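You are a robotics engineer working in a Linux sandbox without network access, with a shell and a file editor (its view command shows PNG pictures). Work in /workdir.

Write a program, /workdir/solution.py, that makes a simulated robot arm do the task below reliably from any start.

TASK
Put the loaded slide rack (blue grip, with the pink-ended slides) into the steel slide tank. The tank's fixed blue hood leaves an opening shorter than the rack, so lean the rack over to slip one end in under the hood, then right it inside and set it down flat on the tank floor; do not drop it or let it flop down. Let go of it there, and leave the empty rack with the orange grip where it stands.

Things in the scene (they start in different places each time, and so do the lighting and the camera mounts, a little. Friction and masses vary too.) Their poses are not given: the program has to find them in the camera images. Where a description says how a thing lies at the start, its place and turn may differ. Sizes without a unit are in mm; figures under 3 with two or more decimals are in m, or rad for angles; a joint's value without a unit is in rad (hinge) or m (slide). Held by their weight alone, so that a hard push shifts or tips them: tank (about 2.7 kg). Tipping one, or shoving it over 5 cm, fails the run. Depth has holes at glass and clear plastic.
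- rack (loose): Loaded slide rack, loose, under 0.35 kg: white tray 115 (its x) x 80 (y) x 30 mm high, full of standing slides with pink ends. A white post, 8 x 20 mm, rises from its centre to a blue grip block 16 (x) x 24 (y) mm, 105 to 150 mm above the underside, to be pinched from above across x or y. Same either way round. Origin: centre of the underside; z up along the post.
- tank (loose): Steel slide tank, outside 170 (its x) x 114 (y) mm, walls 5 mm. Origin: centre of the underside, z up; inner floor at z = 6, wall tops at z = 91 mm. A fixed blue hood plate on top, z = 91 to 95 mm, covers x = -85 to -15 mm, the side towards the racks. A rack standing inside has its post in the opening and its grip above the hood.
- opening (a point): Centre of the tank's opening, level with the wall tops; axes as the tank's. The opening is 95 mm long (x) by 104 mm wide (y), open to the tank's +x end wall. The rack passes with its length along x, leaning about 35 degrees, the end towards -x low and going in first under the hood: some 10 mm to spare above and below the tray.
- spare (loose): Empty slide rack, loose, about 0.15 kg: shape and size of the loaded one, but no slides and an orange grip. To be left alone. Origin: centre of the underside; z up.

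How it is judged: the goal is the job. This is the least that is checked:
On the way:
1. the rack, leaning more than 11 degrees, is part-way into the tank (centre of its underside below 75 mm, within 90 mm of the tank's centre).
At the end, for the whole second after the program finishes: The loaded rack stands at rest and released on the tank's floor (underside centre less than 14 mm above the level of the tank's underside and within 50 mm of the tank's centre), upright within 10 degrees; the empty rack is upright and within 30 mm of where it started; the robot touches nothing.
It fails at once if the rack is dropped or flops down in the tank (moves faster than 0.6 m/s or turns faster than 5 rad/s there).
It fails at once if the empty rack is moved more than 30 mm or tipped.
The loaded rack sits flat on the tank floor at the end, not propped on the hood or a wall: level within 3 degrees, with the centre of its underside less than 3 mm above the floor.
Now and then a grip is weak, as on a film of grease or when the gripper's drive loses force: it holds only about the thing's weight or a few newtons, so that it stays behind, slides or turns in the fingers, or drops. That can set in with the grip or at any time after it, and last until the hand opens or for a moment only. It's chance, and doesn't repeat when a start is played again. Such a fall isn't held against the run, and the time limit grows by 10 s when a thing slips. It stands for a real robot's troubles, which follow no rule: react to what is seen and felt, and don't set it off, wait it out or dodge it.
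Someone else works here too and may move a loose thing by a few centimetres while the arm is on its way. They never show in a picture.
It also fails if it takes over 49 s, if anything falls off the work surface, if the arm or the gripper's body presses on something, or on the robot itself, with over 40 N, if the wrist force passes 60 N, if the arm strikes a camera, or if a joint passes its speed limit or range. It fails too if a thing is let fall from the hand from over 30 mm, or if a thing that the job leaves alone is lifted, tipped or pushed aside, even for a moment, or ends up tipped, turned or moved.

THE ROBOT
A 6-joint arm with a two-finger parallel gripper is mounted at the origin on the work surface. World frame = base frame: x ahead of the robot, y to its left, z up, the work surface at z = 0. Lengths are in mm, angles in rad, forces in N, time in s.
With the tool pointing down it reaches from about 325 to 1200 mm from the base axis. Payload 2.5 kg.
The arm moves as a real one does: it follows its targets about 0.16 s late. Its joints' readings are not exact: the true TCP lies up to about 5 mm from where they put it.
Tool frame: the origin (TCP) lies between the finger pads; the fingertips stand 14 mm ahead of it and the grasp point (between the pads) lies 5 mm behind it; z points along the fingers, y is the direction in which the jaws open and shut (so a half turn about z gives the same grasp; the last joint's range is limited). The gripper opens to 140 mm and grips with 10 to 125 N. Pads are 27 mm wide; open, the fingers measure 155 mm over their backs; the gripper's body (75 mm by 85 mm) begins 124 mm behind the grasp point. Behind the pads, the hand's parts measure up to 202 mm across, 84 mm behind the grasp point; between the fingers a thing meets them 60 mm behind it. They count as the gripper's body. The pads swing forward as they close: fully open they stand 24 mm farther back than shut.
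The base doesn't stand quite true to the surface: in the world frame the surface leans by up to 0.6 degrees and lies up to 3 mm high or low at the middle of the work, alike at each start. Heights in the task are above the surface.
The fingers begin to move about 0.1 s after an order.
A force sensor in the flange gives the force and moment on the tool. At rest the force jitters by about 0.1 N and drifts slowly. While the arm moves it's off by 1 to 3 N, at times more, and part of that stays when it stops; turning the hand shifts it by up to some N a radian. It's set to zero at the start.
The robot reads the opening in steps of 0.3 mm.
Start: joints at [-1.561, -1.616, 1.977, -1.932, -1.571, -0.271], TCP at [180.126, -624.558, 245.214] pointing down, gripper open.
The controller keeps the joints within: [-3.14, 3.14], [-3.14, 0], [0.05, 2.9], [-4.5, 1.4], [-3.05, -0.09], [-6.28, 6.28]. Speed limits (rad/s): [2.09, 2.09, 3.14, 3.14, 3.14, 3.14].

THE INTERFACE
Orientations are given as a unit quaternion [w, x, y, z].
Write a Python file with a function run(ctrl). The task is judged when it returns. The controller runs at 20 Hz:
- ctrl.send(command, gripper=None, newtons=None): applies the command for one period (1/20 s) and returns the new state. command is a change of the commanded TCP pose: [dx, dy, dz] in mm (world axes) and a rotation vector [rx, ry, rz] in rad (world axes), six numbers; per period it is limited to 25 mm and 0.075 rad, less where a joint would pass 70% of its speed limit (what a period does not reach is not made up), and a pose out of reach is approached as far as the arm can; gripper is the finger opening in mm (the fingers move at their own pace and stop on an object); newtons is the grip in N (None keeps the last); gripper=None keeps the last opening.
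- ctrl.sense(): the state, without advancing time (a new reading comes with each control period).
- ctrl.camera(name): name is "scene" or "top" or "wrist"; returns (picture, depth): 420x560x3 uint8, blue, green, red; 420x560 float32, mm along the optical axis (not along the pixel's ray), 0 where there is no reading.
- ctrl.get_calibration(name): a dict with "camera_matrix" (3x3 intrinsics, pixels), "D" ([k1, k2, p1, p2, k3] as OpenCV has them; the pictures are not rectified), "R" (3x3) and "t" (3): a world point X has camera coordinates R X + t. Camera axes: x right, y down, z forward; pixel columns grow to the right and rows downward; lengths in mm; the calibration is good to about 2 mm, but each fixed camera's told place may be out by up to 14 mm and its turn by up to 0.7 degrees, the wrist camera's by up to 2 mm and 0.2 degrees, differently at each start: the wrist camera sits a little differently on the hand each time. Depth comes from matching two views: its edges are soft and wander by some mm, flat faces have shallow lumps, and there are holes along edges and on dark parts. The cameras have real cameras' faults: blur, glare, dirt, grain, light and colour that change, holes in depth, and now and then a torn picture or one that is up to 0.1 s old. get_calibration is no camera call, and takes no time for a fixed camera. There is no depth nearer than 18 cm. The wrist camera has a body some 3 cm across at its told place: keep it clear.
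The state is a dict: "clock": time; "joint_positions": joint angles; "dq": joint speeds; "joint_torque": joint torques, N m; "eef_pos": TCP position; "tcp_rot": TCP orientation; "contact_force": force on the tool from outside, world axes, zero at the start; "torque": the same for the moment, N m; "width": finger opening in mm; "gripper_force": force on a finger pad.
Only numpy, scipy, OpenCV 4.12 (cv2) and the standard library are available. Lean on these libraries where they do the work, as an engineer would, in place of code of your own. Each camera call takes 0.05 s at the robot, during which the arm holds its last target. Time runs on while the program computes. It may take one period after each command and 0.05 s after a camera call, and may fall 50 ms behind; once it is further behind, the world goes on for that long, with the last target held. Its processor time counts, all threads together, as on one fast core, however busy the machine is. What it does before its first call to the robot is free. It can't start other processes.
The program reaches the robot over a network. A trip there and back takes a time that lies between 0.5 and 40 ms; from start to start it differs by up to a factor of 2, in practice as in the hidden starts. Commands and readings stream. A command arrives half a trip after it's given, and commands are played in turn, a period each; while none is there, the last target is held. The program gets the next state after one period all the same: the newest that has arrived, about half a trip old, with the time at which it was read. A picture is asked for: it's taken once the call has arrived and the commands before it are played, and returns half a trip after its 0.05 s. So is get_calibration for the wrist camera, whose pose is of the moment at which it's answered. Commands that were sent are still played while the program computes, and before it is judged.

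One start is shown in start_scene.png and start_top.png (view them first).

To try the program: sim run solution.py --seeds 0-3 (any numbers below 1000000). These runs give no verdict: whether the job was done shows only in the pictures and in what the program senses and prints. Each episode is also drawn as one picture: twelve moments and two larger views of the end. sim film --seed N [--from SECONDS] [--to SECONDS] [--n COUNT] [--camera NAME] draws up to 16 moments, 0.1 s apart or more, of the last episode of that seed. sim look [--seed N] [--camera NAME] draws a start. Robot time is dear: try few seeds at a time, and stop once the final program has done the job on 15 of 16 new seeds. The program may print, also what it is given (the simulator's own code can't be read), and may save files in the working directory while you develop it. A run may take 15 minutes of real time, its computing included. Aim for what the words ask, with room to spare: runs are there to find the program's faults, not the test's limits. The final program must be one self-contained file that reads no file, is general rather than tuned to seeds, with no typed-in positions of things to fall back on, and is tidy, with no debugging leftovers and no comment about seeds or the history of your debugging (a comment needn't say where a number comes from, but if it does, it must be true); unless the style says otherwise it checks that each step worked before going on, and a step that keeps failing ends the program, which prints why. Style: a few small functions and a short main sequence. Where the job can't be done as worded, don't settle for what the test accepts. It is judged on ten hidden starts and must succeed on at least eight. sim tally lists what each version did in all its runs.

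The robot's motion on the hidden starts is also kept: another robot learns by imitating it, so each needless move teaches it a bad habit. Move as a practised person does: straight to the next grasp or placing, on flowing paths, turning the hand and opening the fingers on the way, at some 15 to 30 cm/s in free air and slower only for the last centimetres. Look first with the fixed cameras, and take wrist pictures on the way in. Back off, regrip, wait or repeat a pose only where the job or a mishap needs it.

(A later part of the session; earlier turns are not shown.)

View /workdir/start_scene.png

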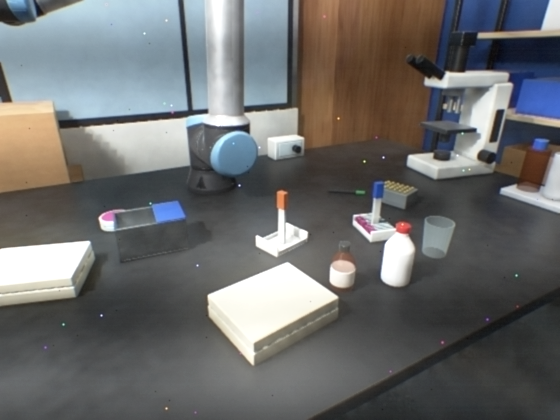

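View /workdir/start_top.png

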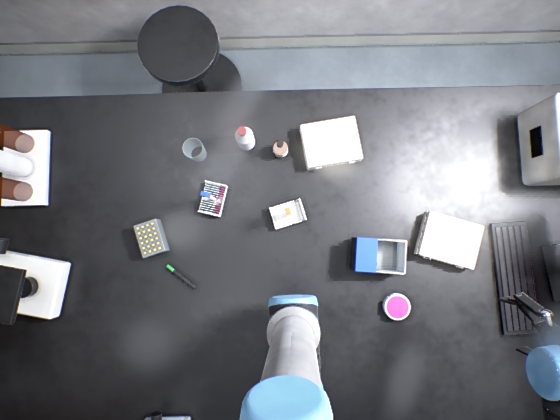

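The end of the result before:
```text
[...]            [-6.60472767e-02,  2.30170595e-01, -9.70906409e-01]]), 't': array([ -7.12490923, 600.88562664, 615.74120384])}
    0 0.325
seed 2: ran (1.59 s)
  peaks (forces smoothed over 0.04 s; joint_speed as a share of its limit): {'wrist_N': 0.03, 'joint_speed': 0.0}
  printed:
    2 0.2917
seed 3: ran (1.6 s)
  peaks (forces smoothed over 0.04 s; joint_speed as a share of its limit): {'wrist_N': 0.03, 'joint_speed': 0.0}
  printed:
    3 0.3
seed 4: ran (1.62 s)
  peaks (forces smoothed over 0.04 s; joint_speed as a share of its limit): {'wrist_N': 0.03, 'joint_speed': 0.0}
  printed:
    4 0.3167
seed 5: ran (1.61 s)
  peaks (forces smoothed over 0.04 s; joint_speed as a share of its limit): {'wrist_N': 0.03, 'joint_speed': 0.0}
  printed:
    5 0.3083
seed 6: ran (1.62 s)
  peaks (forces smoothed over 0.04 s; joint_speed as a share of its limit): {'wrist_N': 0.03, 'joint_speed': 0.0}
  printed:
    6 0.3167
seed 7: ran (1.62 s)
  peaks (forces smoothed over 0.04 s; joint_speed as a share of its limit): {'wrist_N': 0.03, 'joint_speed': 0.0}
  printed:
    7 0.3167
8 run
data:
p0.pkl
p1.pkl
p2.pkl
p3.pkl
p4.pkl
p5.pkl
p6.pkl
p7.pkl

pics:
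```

```bash
cd /workdir; cat > v.py <<'E'
import pickle,cv2,numpy as np
D=[pickle.load(open(f'data/p{k}.pkl','rb')) for k in range(8)]
cv2.imwrite('a.png',np.vstack([np.hstack([D[k+j]['top'][0][0] for j in range(3 if k<6 else 2)]+([] if k<6 else [D[0]['wrist'][0][0]])) for k in (0,3,6)]))
cv2.imwrite('b.png',np.vstack([np.hstack([D[k+j]['scene'][0][0] for j in range(3 if k<6 else 2)]+([] if k<6 else [D[1]['wrist'][0][0]])) for k in (0,3,6)]))
def dv(d,a,b): 
    o=cv2.applyColorMap(np.clip((d-a)/(b-a)*255,0,255).astype('u1'),cv2.COLORMAP_TURBO);o[d==0]=0;return o
im,d=D[0]['top'][0]
cv2.imwrite('c.png',cv2.resize(np.vstack([im[110:340,130:460],dv(d,1000,1250)[110:340,130:460]]),None,fx=3,fy=3,interpolation=cv2.INTER_NEAREST))
for x in D:
  for n in ('top','scene','wrist'):
    c=x[n+'_cal'];print(n,(-c['R'].T@c['t']).round(1),end=' ')
  print()
E
python3 v.py
```

View /workdir/a.png

View /workdir/b.png

View /workdir/c.png

```text
top [ 427.4   43.8 1212.9] scene [1278.1 -427.2  470.4] wrist [ 195.4 -704.3  453.9] 
top [ 438.2   20.2 1237.3] scene [1290.5 -450.2  477.6] wrist [ 195.4 -704.3  453.9] 
top [ 432.3   11.3 1223.1] scene [1260.4 -417.6  464.4] wrist [ 195.4 -704.3  453.9] 
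top [ 460.6    8.4 1254.1] scene [1280.  -416.   465.4] wrist [ 195.4 -704.3  453.9] 
top [ 445.9   13.5 1233.1] scene [1302.7 -427.8  466.4] wrist [ 195.4 -704.3  453.9] 
top [ 435.7   20.3 1243.2] scene [1306.5 -424.   470.6] wrist [ 195.4 -704.3  453.9] 
top [ 423.7   27.1 1215.7] scene [1294.5 -415.5  481.3] wrist [ 195.4 -704.3  453.9] 
top [ 410.4   18.8 1223.7] scene [1263.3 -437.3  448. ] wrist [ 195.4 -704.3  453.9]
```

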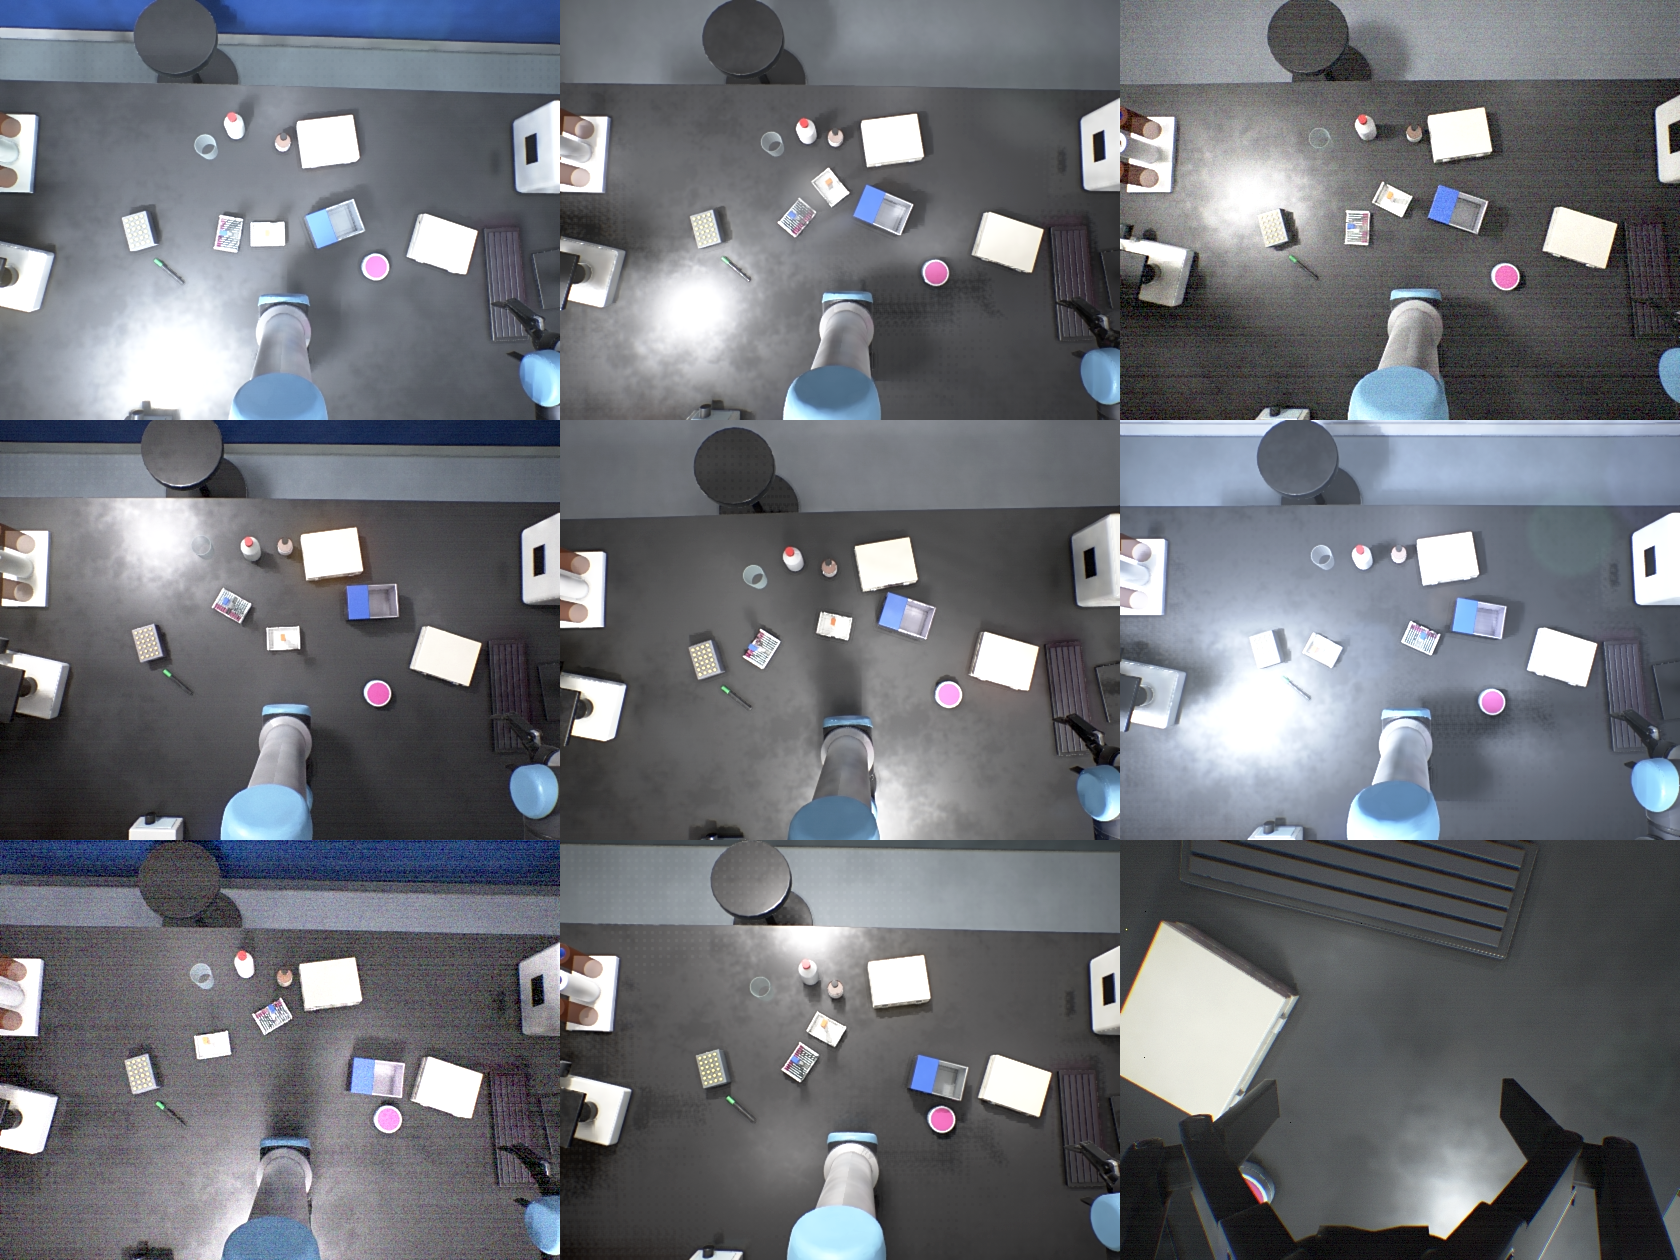

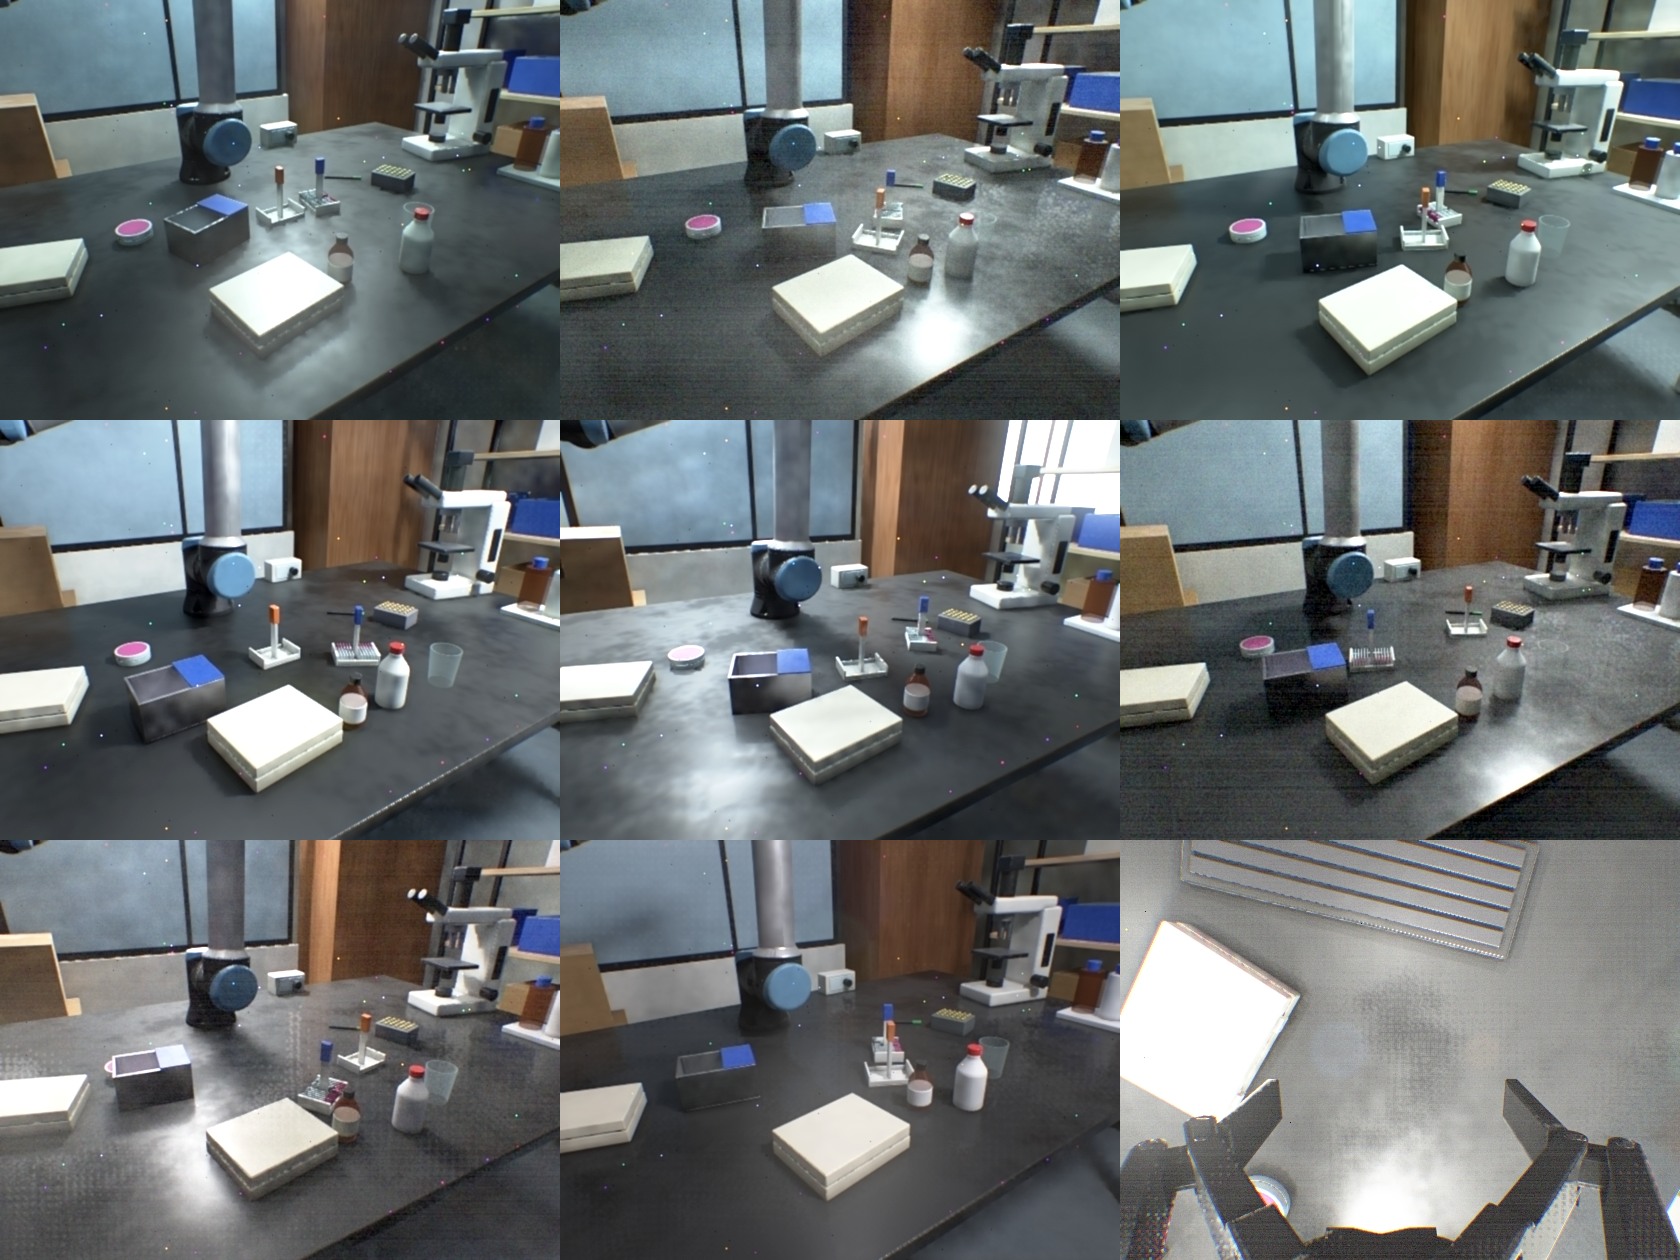

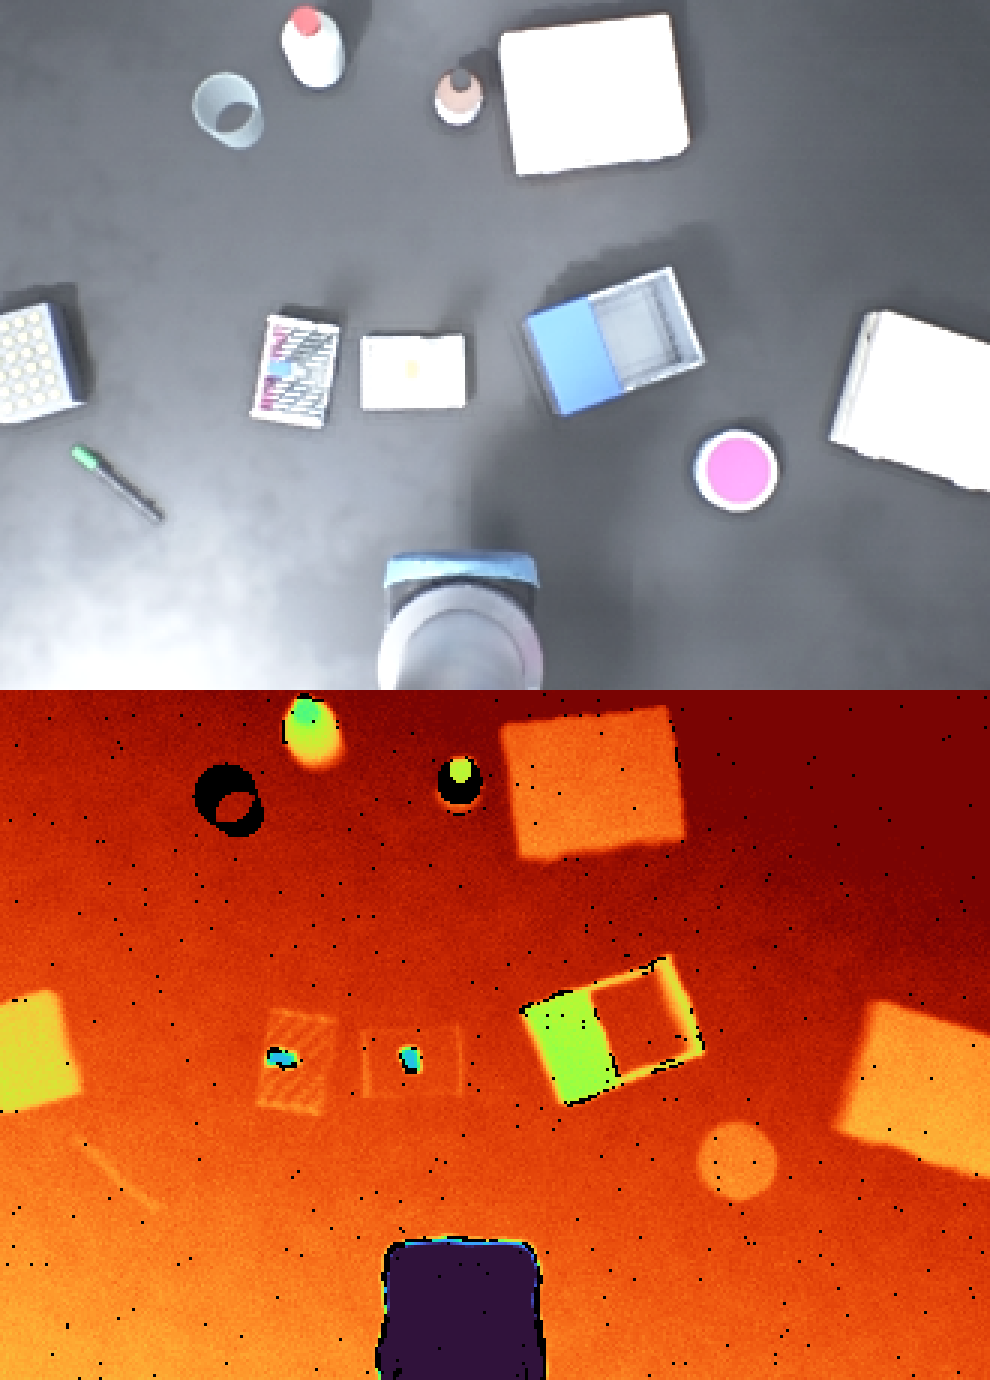

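```bash
cd /workdir; cat > cs.py <<'E'
import numpy as np
from scipy import ndimage as ni
def box(p,b):
    c=np.array([(b[0]+b[1])/2,(b[2]+b[3])/2]);h=np.array([(b[1]-b[0])/2,(b[3]-b[2])/2])
    q=np.abs(p-c)-h
    return np.linalg.norm(np.maximum(q,0),axis=-1)+np.minimum(q.max(-1),0)
def corners(b): return np.array([[b[0],b[2]],[b[0],b[3]],[b[1],b[2]],[b[1],b[3]]],float)
OB=[(-85,-15,91,95),(80,85,0,91),(-85,-80,0,91)]
def clr(x,z,t,tip=108,fw=24,parts=False):
    RB=[(-57.5,57.5,0,30),(-4,4,30,105),(-8,8,105,150),(-fw,fw,tip,190)]
    c,s=np.cos(t),np.sin(t); out=[]
    for r in RB:
      for o in OB:
        d=[]
        for p in corners(r): d.append(box(np.stack([x+c*p[0]-s*p[1],z+s*p[0]+c*p[1]],-1),o))
        for p in corners(o): d.append(box(np.stack([c*(p[0]-x)+s*(p[1]-z),-s*(p[0]-x)+c*(p[1]-z)],-1),r))
        for f in np.linspace(0,1,9):
          p=(o[0]+f*(o[1]-o[0]),o[2]+f*(o[3]-o[2])); d.append(box(np.stack([c*(p[0]-x)+s*(p[1]-z),-s*(p[0]-x)+c*(p[1]-z)],-1),r))
        out.append(np.min(d,0))
    out.append(z-57.5*np.abs(s)-6)
    return np.array(out) if parts else np.min(out,0)
if __name__=='__main__':
  X,T=np.meshgrid(np.arange(-10,70,.5),np.radians(np.arange(0,56,1.)))
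  for z in range(150,10,-5):
    C=clr(X,z+0*X,T); i=np.unravel_index(C.argmax(),C.shape)
    s=f'{z} best x={X[i]} t={np.degrees(T[i]):.0f} c={C[i]:.1f} | '
    for t in (0,10,15,20,25,30,35,40,45): j=C[t].argmax(); s+=f'{t}:({X[t,j]:.0f},{C[t,j]:.1f}) '
    print(s)
E
python3 cs.py
cat > co.py <<'E'
import pickle,cv2,numpy as np,time
def cloud(d,c):
    u,v=np.meshgrid(np.arange(560.),np.arange(420.))
    n=cv2.undistortPoints(np.dstack([u,v]).reshape(-1,1,2),c['camera_matrix'],c['D']).reshape(420,560,2)
    P=np.dstack([n*d[...,None],d]); return (P-c['t'])@c['R']
if __name__=='__main__':
 out=[]
 for k in range(8):
  D=pickle.load(open(f'data/p{k}.pkl','rb'));im,d=D['top'][0];P=cloud(d,D['top_cal'])
  m=(d>0)&(P[...,0]>200)&(P[...,0]<850)&(abs(P[...,1])<550)
  Q=P[m];s=abs(Q[:,2]-np.median(Q[:,2]))<15
  for t in (8,5,5):
    A=np.c_[Q[:,:2],np.ones(len(Q))];w=np.linalg.lstsq(A[s],Q[s,2],rcond=None)[0];s=abs(A@w-Q[:,2])<t
  H=P[...,2]-P[...,:2]@w[:2]-w[2]
  print(k,w.round(3),(A@w-Q[:,2])[s].std().round(2))
  n,l,st,_=cv2.connectedComponentsWithStats((m&(H>115)&(H<175)).astype('u1'))
  for i in range(1,n):
    if st[i,4]>3: print('   ',st[i,4],np.median(P[l==i],0).round(),H[l==i].max().round(),np.median(H[l==i]).round(),np.median(im[l==i],0))
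  n,l,st,_=cv2.connectedComponentsWithStats((m&(H>80)&(H<105)).astype('u1'))
  for i in range(1,n):
    if st[i,4]>200: print('   T',st[i,4],np.median(P[l==i],0).round(),np.median(H[l==i]).round(),np.median(im[l==i],0))
  o=cv2.applyColorMap(np.clip((H+10)/170*255,0,255).astype('u1'),cv2.COLORMAP_TURBO);o[d==0]=0
  out.append(cv2.resize(o[100:280,170:430],None,fx=2.2,fy=2.2,interpolation=0))
 out.append(out[0]*0)
 cv2.imwrite('a.png',np.vstack([np.hstack(out[i:i+3]) for i in (0,3,6)]))
E
python3 co.py
```

View /workdir/a.png

```text
150 best x=69.5 t=2 c=59.3 | 0:(64,59.0) 10:(70,52.9) 15:(70,49.5) 20:(70,46.7) 25:(70,44.6) 30:(70,43.5) 35:(70,43.3) 40:(70,42.6) 45:(70,41.1) 
145 best x=68.5 t=2 c=54.4 | 0:(63,54.0) 10:(70,48.8) 15:(70,45.5) 20:(70,43.0) 25:(70,41.3) 30:(70,40.7) 35:(70,40.4) 40:(70,39.4) 45:(70,37.6) 
140 best x=69.0 t=3 c=49.5 | 0:(62,49.0) 10:(70,44.8) 15:(70,41.8) 20:(70,39.6) 25:(70,38.4) 30:(70,38.2) 35:(70,37.5) 40:(70,36.2) 45:(70,34.1) 
135 best x=69.0 t=4 c=44.7 | 0:(61,44.0) 10:(70,41.0) 15:(70,38.3) 20:(70,36.6) 25:(70,36.0) 30:(70,35.7) 35:(70,34.7) 40:(70,32.9) 45:(70,30.6) 
130 best x=68.5 t=5 c=39.8 | 0:(60,39.0) 10:(70,37.5) 15:(70,35.3) 20:(70,34.1) 25:(70,33.9) 30:(70,33.2) 35:(70,31.8) 40:(70,29.7) 45:(70,27.5) 
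125 best x=69.5 t=8 c=35.1 | 0:(58,34.0) 10:(70,34.3) 15:(70,32.7) 20:(70,32.2) 25:(70,31.8) 30:(70,30.7) 35:(70,28.9) 40:(70,26.5) 45:(70,25.0) 
120 best x=69.5 t=14 c=30.7 | 0:(58,29.0) 10:(68,30.6) 15:(70,30.7) 20:(70,30.5) 25:(70,29.6) 30:(70,28.2) 35:(70,26.1) 40:(70,23.9) 45:(70,23.3) 
115 best x=67.5 t=20 c=26.8 | 0:(56,24.0) 10:(66,26.1) 15:(67,26.5) 20:(68,26.8) 25:(68,26.6) 30:(70,25.7) 35:(70,23.3) 40:(70,22.0) 45:(70,22.6) 
110 best x=64.0 t=55 c=24.0 | 0:(54,19.0) 10:(63,21.7) 15:(64,22.5) 20:(66,22.8) 25:(67,22.7) 30:(68,22.2) 35:(70,21.2) 40:(70,21.2) 45:(68,21.6) 
105 best x=60.5 t=55 c=23.8 | 0:(52,14.0) 10:(60,17.3) 15:(61,18.4) 20:(63,19.0) 25:(65,19.0) 30:(67,18.6) 35:(68,18.4) 40:(68,18.8) 45:(66,19.8) 
100 best x=57.0 t=55 c=23.8 | 0:(50,9.0) 10:(56,13.0) 15:(58,14.3) 20:(60,15.1) 25:(63,15.3) 30:(65,15.3) 35:(65,15.7) 40:(64,16.9) 45:(62,18.7) 
95 best x=53.5 t=55 c=23.8 | 0:(46,4.0) 10:(52,8.7) 15:(56,10.2) 20:(58,11.1) 25:(61,11.6) 30:(62,12.2) 35:(62,13.4) 40:(60,15.6) 45:(58,18.4) 
90 best x=50.0 t=55 c=23.8 | 0:(42,-1.0) 10:(49,4.4) 15:(52,6.2) 20:(56,7.3) 25:(58,8.2) 30:(59,9.6) 35:(57,12.2) 40:(54,15.4) 45:(52,18.4) 
85 best x=47.0 t=55 c=23.4 | 0:(36,-6.0) 10:(46,0.1) 15:(50,2.1) 20:(53,3.6) 25:(54,5.3) 30:(52,8.7) 35:(50,12.2) 40:(48,15.4) 45:(48,18.4) 
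80 best x=43.0 t=50 c=21.3 | 0:(32,-10.0) 10:(42,-4.2) 15:(46,-1.8) 20:(46,1.2) 25:(44,5.0) 30:(44,8.7) 35:(43,12.2) 40:(42,15.4) 45:(42,18.4) 
75 best x=38.5 t=46 c=18.7 | 0:(32,-10.0) 10:(30,-6.3) 15:(30,-2.8) 20:(32,1.2) 25:(34,5.0) 30:(35,8.6) 35:(36,12.1) 40:(37,15.4) 45:(38,18.4) 
70 best x=35.0 t=43 c=15.3 | 0:(-10,-9.0) 10:(27,-2.0) 15:(24,0.4) 20:(23,2.7) 25:(24,5.3) 30:(26,8.7) 35:(28,12.2) 40:(31,15.2) 45:(38,15.2) 
65 best x=36.0 t=44 c=11.8 | 0:(-10,-4.0) 10:(22,1.9) 15:(20,4.2) 20:(20,6.2) 25:(20,8.1) 30:(20,10.1) 35:(24,10.9) 40:(31,11.6) 45:(38,11.7) 
60 best x=16.0 t=23 c=10.6 | 0:(-10,1.0) 10:(17,6.1) 15:(16,8.0) 20:(16,9.7) 25:(18,10.4) 30:(20,9.2) 35:(24,8.3) 40:(30,8.1) 45:(38,8.1) 
55 best x=12.5 t=15 c=11.9 | 0:(-5,6.0) 10:(13,10.3) 15:(12,11.9) 20:(15,10.5) 25:(18,9.4) 30:(22,8.0) 35:(26,6.6) 40:(30,5.1) 45:(38,4.6) 
50 best x=9.0 t=7 c=13.6 | 0:(0,11.0) 10:(10,12.9) 15:(13,11.4) 20:(16,9.7) 25:(20,8.2) 30:(24,6.7) 35:(28,5.0) 40:(32,3.5) 45:(38,1.3) 
45 best x=6.0 t=1 c=16.1 | 0:(5,16.0) 10:(10,12.4) 15:(14,10.6) 20:(17,9.0) 25:(20,7.0) 30:(24,5.2) 35:(30,3.4) 40:(34,1.5) 45:(-8,-1.7) 
40 best x=5.5 t=0 c=16.5 | 0:(6,16.5) 10:(11,12.1) 15:(14,10.0) 20:(18,8.0) 25:(22,5.9) 30:(26,4.0) 35:(30,1.0) 40:(-10,-3.0) 45:(-10,-6.7) 
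35 best x=5.5 t=0 c=16.5 | 0:(6,16.5) 10:(12,11.7) 15:(15,9.4) 20:(19,7.0) 25:(23,4.7) 30:(25,0.3) 35:(-10,-4.0) 40:(-10,-8.0) 45:(-10,-11.7) 
30 best x=5.5 t=0 c=16.5 | 0:(6,16.5) 10:(12,11.3) 15:(16,8.6) 20:(18,4.3) 25:(-8,-0.3) 30:(-10,-4.7) 35:(-10,-9.0) 40:(-10,-13.0) 45:(-10,-16.7) 
25 best x=5.5 t=0 c=16.5 | 0:(6,16.5) 10:(11,9.0) 15:(12,4.1) 20:(-4,-0.7) 25:(-10,-5.3) 30:(-10,-9.7) 35:(-10,-14.0) 40:(-10,-18.0) 45:(-10,-21.7) 
20 best x=3.0 t=0 c=14.0 | 0:(3,14.0) 10:(6,4.0) 15:(-9,-0.9) 20:(-10,-5.7) 25:(-10,-10.3) 30:(-10,-14.7) 35:(-10,-19.0) 40:(-10,-23.0) 45:(-10,-26.7) 
15 best x=-2.0 t=0 c=9.0 | 0:(-2,9.0) 10:(-6,-1.0) 15:(-10,-5.9) 20:(-10,-10.7) 25:(-10,-15.3) 30:(-10,-19.7) 35:(-10,-24.0) 40:(-10,-28.0) 45:(-10,-31.7) 
0 [-0.011  0.007 -0.842] 2.29
    78 [812. 193. 127.] 142.0 136.0 [164. 155. 255.]
    28 [438. 208. 140.] 149.0 145.0 [255.  230.5 175.5]
    27 [442.  74. 140.] 152.0 145.0 [231. 253. 255.]
    32 [252.   1. 145.] 174.0 148.0 [152. 123. 107.]
    7 [251.  65. 147.] 175.0 150.0 [173. 140. 119.]
   T 665 [ 459. -105.   88.] 95.0 [255. 222. 162.]
1 [-1.4000e-02 -3.0000e-03  1.1124e+01] 2.3
    74 [804. 151. 134.] 144.0 135.0 [111.  108.5 251. ]
    28 [610.  67. 146.] 153.0 144.0 [166.5 204.5 247. ]
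    24 [505. 182. 144.] 155.0 141.0 [236.5 170.  139.5]
    9 [264.  47. 154.] 154.0 147.0 [121. 102.  90.]
    4 [266.  18. 180.] 174.0 172.0 [137.  106.5  82.5]
    8 [265. -26. 174.] 174.0 167.0 [135.5 111.   89. ]
    7 [246.  81. 171.] 167.0 164.0 [255. 246. 214.]
   T 647 [544. -66.  98.] 94.0 [255. 162. 119.]
2 [-7.0000e-03  0.0000e+00  1.4766e+01] 2.27
    76 [807. 178. 142.] 143.0 132.0 [112.5 113.  239.5]
    30 [560.  89. 151.] 152.0 140.0 [150. 214. 255.]
    34 [462. 208. 153.] 154.0 141.0 [235. 169. 138.]
    4 [268.  46. 162.] 169.0 149.0 [195.5 173.  143. ]
    13 [268.   1. 157.] 171.0 145.0 [203. 172. 143.]
    10 [269. -37. 168.] 174.0 156.0 [181.  158.  134.5]
    10 [254. -67. 172.] 173.0 159.0 [128.5 111.   93. ]
    5 [252.  80. 177.] 171.0 164.0 [255. 246. 214.]
   T 677 [536. -87. 106.] 95.0 [247. 145. 105.]
3 [-0.013 -0.012 10.836] 2.3
    71 [788. 128. 136.] 143.0 136.0 [147. 140. 252.]
    33 [591. 195. 140.] 153.0 139.0 [235. 164. 136.]
    22 [477.   8. 149.] 153.0 144.0 [155.5 198.  249. ]
    26 [258.   3. 144.] 174.0 137.0 [230. 193. 158.]
    7 [237.  70. 139.] 172.0 132.0 [243. 215. 173.]
    7 [231. -80. 174.] 173.0 166.0 [110.  91.  79.]
    7 [213.  71. 157.] 171.0 150.0 [111. 104. 107.]
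   T 636 [ 602. -244.  101.] 94.0 [237. 135. 102.]
4 [-1.300e-02 -1.000e-03 -3.864e+00] 2.3
    67 [793. 180. 120.] 142.0 135.0 [ 93.  93. 223.]
    31 [554.  44. 130.] 151.0 141.0 [133. 168. 240.]
    31 [482. 307. 131.] 152.0 141.0 [254. 178. 135.]
    4 [248.  65. 120.] 136.0 127.0 [118.   93.5  77. ]
    9 [254.  34. 156.] 174.0 164.0 [122.  98.  80.]
    15 [253. -13. 145.] 168.0 152.0 [145. 119. 100.]
    5 [226.  85. 162.] 172.0 168.0 [84. 76. 66.]
    5 [217. -65. 145.] 169.0 151.0 [125. 117. 110.]
   T 657 [ 590. -158.   83.] 94.0 [252. 175. 140.]
5 [-0.01  -0.003 -2.451] 2.33
    75 [775. 152. 123.] 146.0 134.0 [176. 158. 255.]
    24 [488. -50. 134.] 155.0 141.0 [255.  211.  153.5]
    45 [451. 296. 133.] 154.0 141.0 [246. 254. 255.]
    13 [259.  56. 139.] 168.0 145.0 [183. 147. 122.]
    16 [261. -19. 153.] 170.0 158.0 [173.  137.5 109. ]
   T 659 [ 562. -200.   86.] 94.0 [255. 198. 137.]
6 [-0.006 -0.01   3.514] 2.27
    77 [830. 150. 134.] 145.0 137.0 [138. 132. 255.]
    29 [657.  51. 141.] 152.0 143.0 [250. 162. 126.]
    37 [553. 255. 143.] 154.0 146.0 [186. 240. 255.]
    7 [254.  44. 132.] 133.0 130.0 [105.  83.  73.]
    7 [257.  -5. 145.] 146.0 143.0 [101.  76.  63.]
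    5 [258. -29. 169.] 173.0 167.0 [128.  99.  79.]
    4 [207.  72. 168.] 174.0 167.0 [85.5 82.5 79.5]
   T 692 [ 452. -253.   98.] 95.0 [255. 192. 157.]
7 [-1.000e-03 -4.000e-03 -2.549e+00] 2.31
    72 [797. 167. 132.] 143.0 136.0 [207.5 205.  255. ]
    29 [600. 100. 139.] 151.0 143.0 [159. 212. 255.]
    28 [483. 190. 136.] 152.0 139.0 [253. 167. 127.]
    4 [257.  59. 156.] 163.0 159.0 [255.  245.  211.5]
    12 [257. -34. 133.] 141.0 135.0 [255.  241.  209.5]
    5 [257. -68. 160.] 174.0 162.0 [220. 196. 164.]
   T 677 [ 453. -234.   92.] 94.0 [252. 148. 104.]
```

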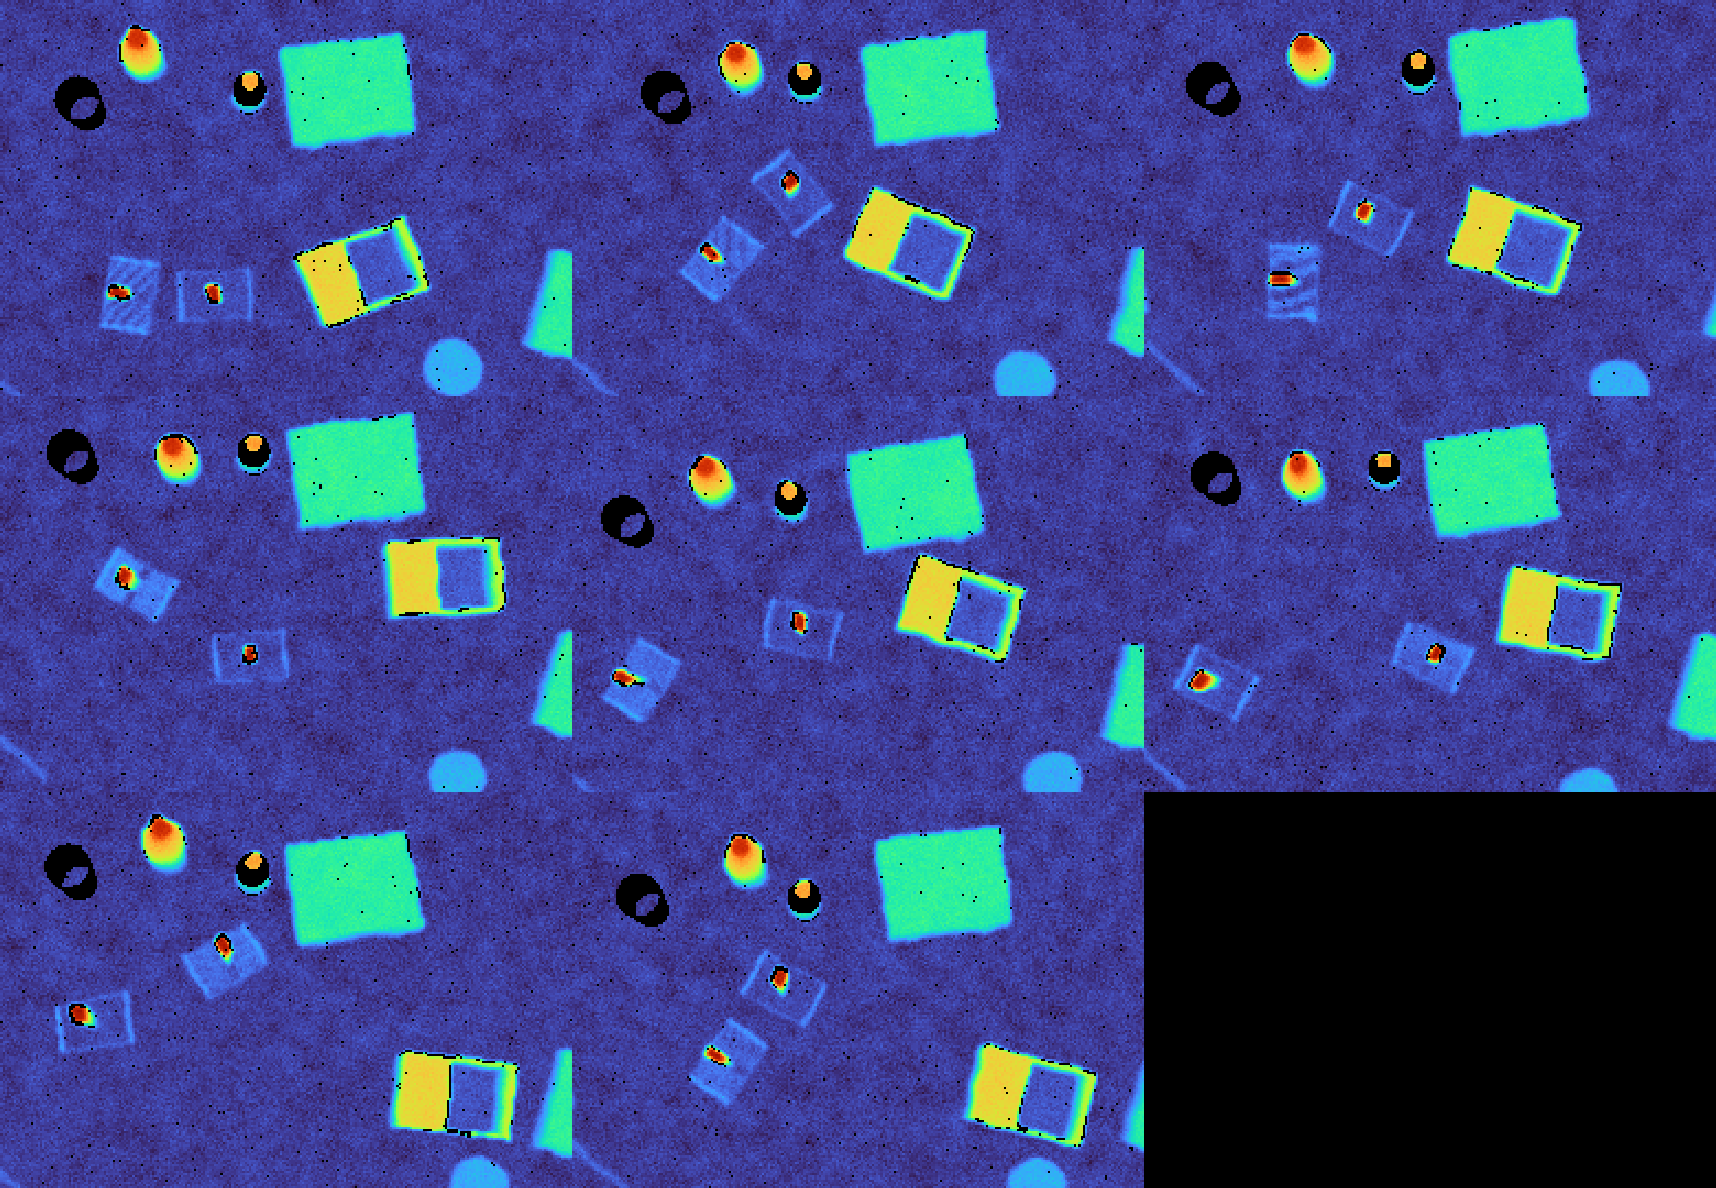

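```bash
cd /workdir; cat > probe2.py <<'E'
import numpy as np, pickle, os, cv2
from scipy.spatial.transform import Rotation as Rot
u,v=np.meshgrid(np.arange(560.),np.arange(420.))
def rays(c):
    n=cv2.undistortPoints(np.dstack([u,v]).reshape(-1,1,2),c['camera_matrix'],c['D']).reshape(420,560,2)
    return np.dstack([n,np.ones((420,560))])
def RQ(q): return Rot.from_quat(np.roll(q,-1))
def rect(P):
    (x,y),(a,b),t=cv2.minAreaRect(P[:,:2].astype('f4'));t=np.radians(t)+(np.pi/2 if b>a else 0);return np.array([x,y]),t,(a,b)
def run(ctrl):
    s=ctrl.sense();L={'st':[s],'cmd':[],'pics':[]}
    ct=ctrl.get_calibration('top');cw=ctrl.get_calibration('wrist');L['ct']=ct;L['cw']=cw
    im,d=ctrl.camera('top');L['top']=(im,d)
    P=(rays(ct)*d[...,None]-ct['t'])@ct['R'];rw=rays(cw)
    m=(d>0)&(P[...,0]>320)&(P[...,0]<850)&(abs(P[...,1])<550)
    Q=P[m][::10];k=abs(Q[:,2]-np.median(Q[:,2]))<15
    for t in (8,5,5):
        A=np.c_[Q[:,:2],np.ones(len(Q))];w=np.linalg.lstsq(A[k],Q[k,2],rcond=None)[0];k=abs(A@w-Q[:,2])<t
    H=P[...,2]-P[...,:2]@w[:2]-w[2];bl=im[...,0].astype(int)-im[...,2]
    g=np.median(P[m&(H>130)&(H<160)&(bl>40)],0)
    hood=np.median(P[m&(H>88)&(H<100)&(bl>40)],0)
    tc,tt,_=rect(P[m&(H>65)&(H<100)&(np.linalg.norm(P[...,:2]-hood[:2]-[0,-50],axis=2)<120)])
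    if np.sin(tt)>0: tt+=np.pi
    _,rt,_=rect(P[m&(H>10)&(H<35)&(np.linalg.norm(P[...,:2]-g[:2],axis=2)<72)])
    print(g,rt,tc,tt)
    p=s['eef_pos'].copy();R=RQ(s['tcp_rot']);Rc=R.as_matrix().T@cw['R'].T;pc=R.inv().apply(-cw['R'].T@cw['t']-p)
    def pic(tag):
        s0=ctrl.sense();i,d=ctrl.camera('wrist');s1=ctrl.sense();L['pics'].append((tag,i,d,s0,s1));L['st'].append(s1);return i,d,s1
    def go(p1,R1,T,gr=None,N=None,pics=(),tag=''):
        nonlocal p,R
        p0,R0=p.copy(),R;n=int(T*20);rv=(R1*R0.inv()).as_rotvec()
        for i in range(1,n+1):
            f=.5-.5*np.cos(np.pi*i/n);pn=p0+(p1-p0)*f;Rn=Rot.from_rotvec(rv*f)*R0
            L['st'].append(ctrl.send(np.r_[pn-p,(Rn*R.inv()).as_rotvec()],gr,N));p,R=pn,Rn;L['cmd'].append((L['st'][-1]['clock'],p,R.as_quat()))
            if any(i==int(q*n) for q in pics): pic(tag)
    def down(y,ref):
        c=[Rot.from_euler('z',y+k*np.pi+np.pi/2)*Rot.from_euler('x',np.pi) for k in (0,1)]
        return min(c,key=lambda r:(r*ref.inv()).magnitude())
    R1=down(rt,R)
    go(np.r_[g[:2],230],R1,4,60,pics=(.4,.5,.6,.7,.8,.9,1),tag='mv')
    go(p,R,.4);i,d,s=pic('hover')
    W=RQ(s['tcp_rot']).apply((rw*d[...,None]).reshape(-1,3)@Rc.T+pc)+s['eef_pos'];W=W.reshape(420,560,3)
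    b=(i[...,0].astype(int)-i[...,2]>40)&(d>0)&(abs(W[...,2]-150)<8)&(np.linalg.norm(W[...,:2]-g[:2],axis=2)<80)
    g=np.median(W[b],0);_,rt,sz=rect(W[(d>0)&(abs(W[...,2]-25)<12)&(np.linalg.norm(W[...,:2]-g[:2],axis=2)<72)]);print(g,rt,sz)
    go(np.r_[g[:2],185],down(rt,R),.6);go(p,R,.3);pic('hover2')
    go(np.r_[g[:2],g[2]-28],R,.7);go(p,R,.2);go(p,R,1,0,100);pic('grip');print(L['st'][-1],p)
    go(p+[0,0,180],R,1.3,pics=(.4,1),tag='lift')
    R1=Rot.from_rotvec(-np.radians(35)*np.array([-np.sin(tt),np.cos(tt),0]))*down(tt,R)
    o=np.r_[tc+60*np.array([np.cos(tt),np.sin(tt)]),175]
    go(o+R1.apply([0,0,-122]),R1,2.2,pics=(.4,.6,.8,1),tag='carry');go(p,R,.4);pic('tank')
    go(p-[0,0,30],R,.5);go(p,R,.4);pic('tank2');print(L['st'][-1],p)
    L['top2']=ctrl.camera('top');L['scene2']=ctrl.camera('scene');L['cs']=ctrl.get_calibration('scene')
    pickle.dump(L,open(f'data/q{int(g[0])}_{int(g[1])}.pkl','wb'))
E
sim run probe2.py --seeds 0-3; ls data pics
```

```text
seed 0: ran (14.73 s, 0.05 s of it while the program computed)
  peaks (forces smoothed over 0.04 s; joint_speed as a share of its limit): {'wrist_N': 4.48, 'joint_speed': 0.4}
  printed:
    [502.82135025 182.7231715  145.54031256] 2.4759679631107594 [ 526.81225586 -115.84741974] 4.312527460092252
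    [499.87555382 181.35451777 151.59902928] 2.4540420912771097 (96.85516357421875, 122.91690063476562)
    {'clock': 7.9833, 'joint_positions': array([ 0.01466041, -1.72229189,  2.31038913, -2.15943524, -1.57079242,
            2.27302029]), 'dq': array([ 0.00107875,  0.00010638, -0.00218704,  0.00099869, -0.00166901,
            0.00146094]), 'joint_torque': array([ 7.16444768e-05, -2.35579831e+01, -3.84527057e+01, -3.90867692e+00,
           -3.85671777e-02,  5.27450530e-02]), 'eef_pos': array([500.14154244, 181.35286029, 123.84926926]), 'tcp_rot': array([ 2.47333233e-04, -4.27401322e-01,  9.04061965e-01, -1.10375806e-04]), 'contact_force': array([ 3.95765374, -2.65195197,  2.63003036]), 'torque': array([-0.03115697, -0.10742774,  0.03020702]), 'gripper_force': 97.57114874460171, 'width': 13.700000000000001} [499.87555382 181.35451777 123.59902928]
    {'clock': 13.3167, 'joint_positions': array([-0.16296576, -1.64754561,  2.08931237, -1.84937821, -2.16205938,
            3.42823015]), 'dq': array([-0.00038195, -0.00100712,  0.00071608, -0.00168084,  0.00030282,
            0.00042599]), 'joint_torque': array([ -0.14974621, -35.83538958, -44.02907343,  -3.99856297,
            -1.82637997,   0.05515982]), 'eef_pos': array([ 530.59779055, -106.59515616,  244.78970428]), 'tcp_rot': array([-0.0598731 ,  0.1893856 ,  0.93473892, -0.29463785]), 'contact_force': array([ 2.47184561e+00, -8.57316850e+00, -6.56168323e-03]), 'torque': array([ 1.42659487, -0.73112355,  0.14573314]), 'gripper_force': 97.41346990872898, 'width': 13.426} [ 530.69594739 -106.6580778   244.9365494 ]
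seed 1: ran (14.73 s, 0.05 s of it while the program computed)
  peaks (forces smoothed over 0.04 s; joint_speed as a share of its limit): {'wrist_N': 5.86, 'joint_speed': 0.43}
  printed:
    [439.69654042 208.44741243 141.97562267] 2.98979553409053 [ 477.36090088 -155.47705078] 5.084529823338061
    [449.60944167 192.06260429 152.23812117] 2.9906040697974783 (92.15887451171875, 123.02328491210938)
    {'clock': 7.975, 'joint_positions': array([ 0.0398559 , -1.81003523,  2.37532097, -2.13610049, -1.5707701 ,
            1.76163315]), 'dq': array([ 0.00081876,  0.00106419,  0.00037437,  0.00061865,  0.00051877,
           -0.00078506]), 'joint_torque': array([-2.78541816e-01, -1.69586903e+01, -4.05420893e+01, -4.30447150e+00,
           -8.95251277e-02,  2.56597611e-03]), 'eef_pos': array([449.62429489, 192.07705966, 124.26689668]), 'tcp_rot': array([ 1.53640383e-05, -6.51763775e-01,  7.58422034e-01,  4.55815977e-06]), 'contact_force': array([-0.65447839, -0.14321809,  0.99028205]), 'torque': array([ 0.05681061,  0.15827202, -0.00558201]), 'gripper_force': 6.860374286770821, 'width': 15.892} [449.60944167 192.06260429 124.23812117]
    {'clock': 13.3, 'joint_positions': array([-0.349391  , -1.99593652,  2.47079866, -2.47885488, -2.01599079,
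            2.32052739]), 'dq': array([0.00084064, 0.00168404, 0.00035524, 0.00090007, 0.00016494,
           0.00071488]), 'joint_torque': array([-2.31771877e-01, -2.62392750e+00, -4.31993564e+01, -4.80018218e+00,
           -8.74009262e-01, -2.56776834e-02]), 'eef_pos': array([ 473.72980447, -146.18017932,  244.96406849]), 'tcp_rot': array([ 0.05562676, -0.17643652,  0.93725652, -0.29550977]), 'contact_force': array([-4.86475741,  2.15900981,  0.96618464]), 'torque': array([ 1.28249862,  0.54556188, -0.06282706]), 'gripper_force': 0.0, 'width': 0.0} [ 473.73340359 -146.18359456  244.9365494 ]
seed 2: ran (14.6 s)
  peaks (forces smoothed over 0.04 s; joint_speed as a share of its limit): {'wrist_N': 9.07, 'joint_speed': 0.43}; upsets: ['rack was moved 19 mm at 5.4 s']
  printed:
    [462.39074617 207.63109611 155.79379136] 3.128001210966574 [ 521.23175049 -135.83843994] 4.3835321284437265
    [454.26790558 206.70725103 151.16240075] 3.106247046444207 (97.902587890625, 121.51445770263672)
    {'clock': 7.8917, 'joint_positions': array([ 0.07091674, -1.78747087,  2.36091802, -2.14506368, -1.57078382,
            1.67705439]), 'dq': array([-2.33747518e-04,  1.91060489e-05, -2.03051884e-03,  4.93253061e-04,
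            3.79184731e-03, -9.50198246e-04]), 'joint_torque': array([-3.86353059e-01, -1.67169527e+01, -3.75829769e+01, -3.88305176e+00,
           -1.60687789e-01, -3.16843143e-02]), 'eef_pos': array([454.65365318, 206.7395152 , 123.56403023]), 'tcp_rot': array([ 3.18513695e-04, -6.94501937e-01,  7.19490717e-01, -2.58396599e-04]), 'contact_force': array([ 0.03979015, -0.35736312,  5.78801742]), 'torque': array([0.04983862, 0.3129098 , 0.00810813]), 'gripper_force': 97.48641831814723, 'width': 13.426} [454.26790558 206.70725103 123.16240075]
    {'clock': 13.1833, 'joint_positions': array([-0.19405236, -1.68017449,  2.13440623, -1.93073093, -2.17506537,
            0.16406926]), 'dq': array([-8.79880739e-04, -1.07295889e-04, -8.26819539e-04, -4.33006563e-04,
           -1.41979435e-03, -9.94883463e-05]), 'joint_torque': array([ -0.12789262, -33.06128967, -44.46813095,  -4.37076267,
            -1.97273629,   0.05494095]), 'eef_pos': array([ 524.29618887, -126.29397364,  244.69371392]), 'tcp_rot': array([ 0.29652011,  0.94089296, -0.15604893, -0.04944691]), 'contact_force': array([-0.17495289,  0.76943314, -2.88180873]), 'torque': array([ 1.87841513, -0.60987578, -0.02892705]), 'gripper_force': 97.43223400140778, 'width': 13.426} [ 524.45371796 -126.39672448  244.9365494 ]
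seed 3: ran (14.54 s)
  peaks (forces smoothed over 0.04 s; joint_speed as a share of its limit): {'wrist_N': 3.78, 'joint_speed': 0.39}; upsets: ['rack was moved 25 mm at 3.2 s']
  printed:
    [590.965197   196.39302416 144.10760446] 1.0995969766986153 [ 606.26629639 -297.42214966] 4.778186478047652
    [582.29843894 223.45581608 151.62630666] 1.0552044115929482 (121.33995819091797, 107.76785278320312)
    {'clock': 7.85, 'joint_positions': array([ 0.0836969 , -1.55668328,  2.15964822, -2.17394184, -1.57083403,
            0.59928686]), 'dq': array([-8.50175912e-05, -6.25884540e-04, -1.91179311e-03,  4.63913385e-04,
           -1.28616380e-03,  4.10822279e-04]), 'joint_torque': array([ -0.36281424, -39.78864415, -39.15916978,  -4.25783212,
             0.16808053,  -0.08865733]), 'eef_pos': array([582.38012202, 223.45567857, 123.73791609]), 'tcp_rot': array([-1.24729995e-05,  9.66954492e-01, -2.54949016e-01,  9.13835355e-05]), 'contact_force': array([-1.19288367,  0.07115668,  1.32034708]), 'torque': array([-0.10312254,  0.21259432, -0.01326066]), 'gripper_force': 97.44308328818192, 'width': 13.426} [582.29843894 223.45581608 123.62630666]
    {'clock': 13.1167, 'joint_positions': array([-0.44404467, -1.60941383,  2.17046246, -2.46047151, -2.09492874,
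           -0.59894368]), 'dq': array([ 1.62767552e-03, -5.46405269e-04, -8.63659980e-05, -3.49928302e-04,
            2.16297514e-03, -6.87704362e-04]), 'joint_torque': array([  0.15261855, -38.80455342, -43.10706667,  -5.14876617,
            -1.64508968,  -0.05224455]), 'eef_pos': array([ 605.45017891, -287.33167863,  244.59450398]), 'tcp_rot': array([0.30032033, 0.95327008, 0.0314724 , 0.00966174]), 'contact_force': array([-1.9149056 ,  0.09622808, -3.31761784]), 'torque': array([ 1.96529369,  0.148034  , -0.03538935]), 'gripper_force': 97.45973329723192, 'width': 13.426} [ 605.61035269 -287.46741194  244.9365494 ]
seed 0 drawn, picture: /workdir/pics/film_12_0.png
seed 1 drawn, picture: /workdir/pics/film_12_1.png
seed 2 drawn, picture: /workdir/pics/film_12_2.png
seed 3 drawn, picture: /workdir/pics/film_12_3.png
4 run
data:
p0.pkl
p1.pkl
p2.pkl
p3.pkl
p4.pkl
p5.pkl
p6.pkl
p7.pkl
q449_192.pkl
q454_206.pkl
q499_181.pkl
q582_223.pkl

pics:
film_12_0.png
film_12_1.png
film_12_2.png
film_12_3.png
```

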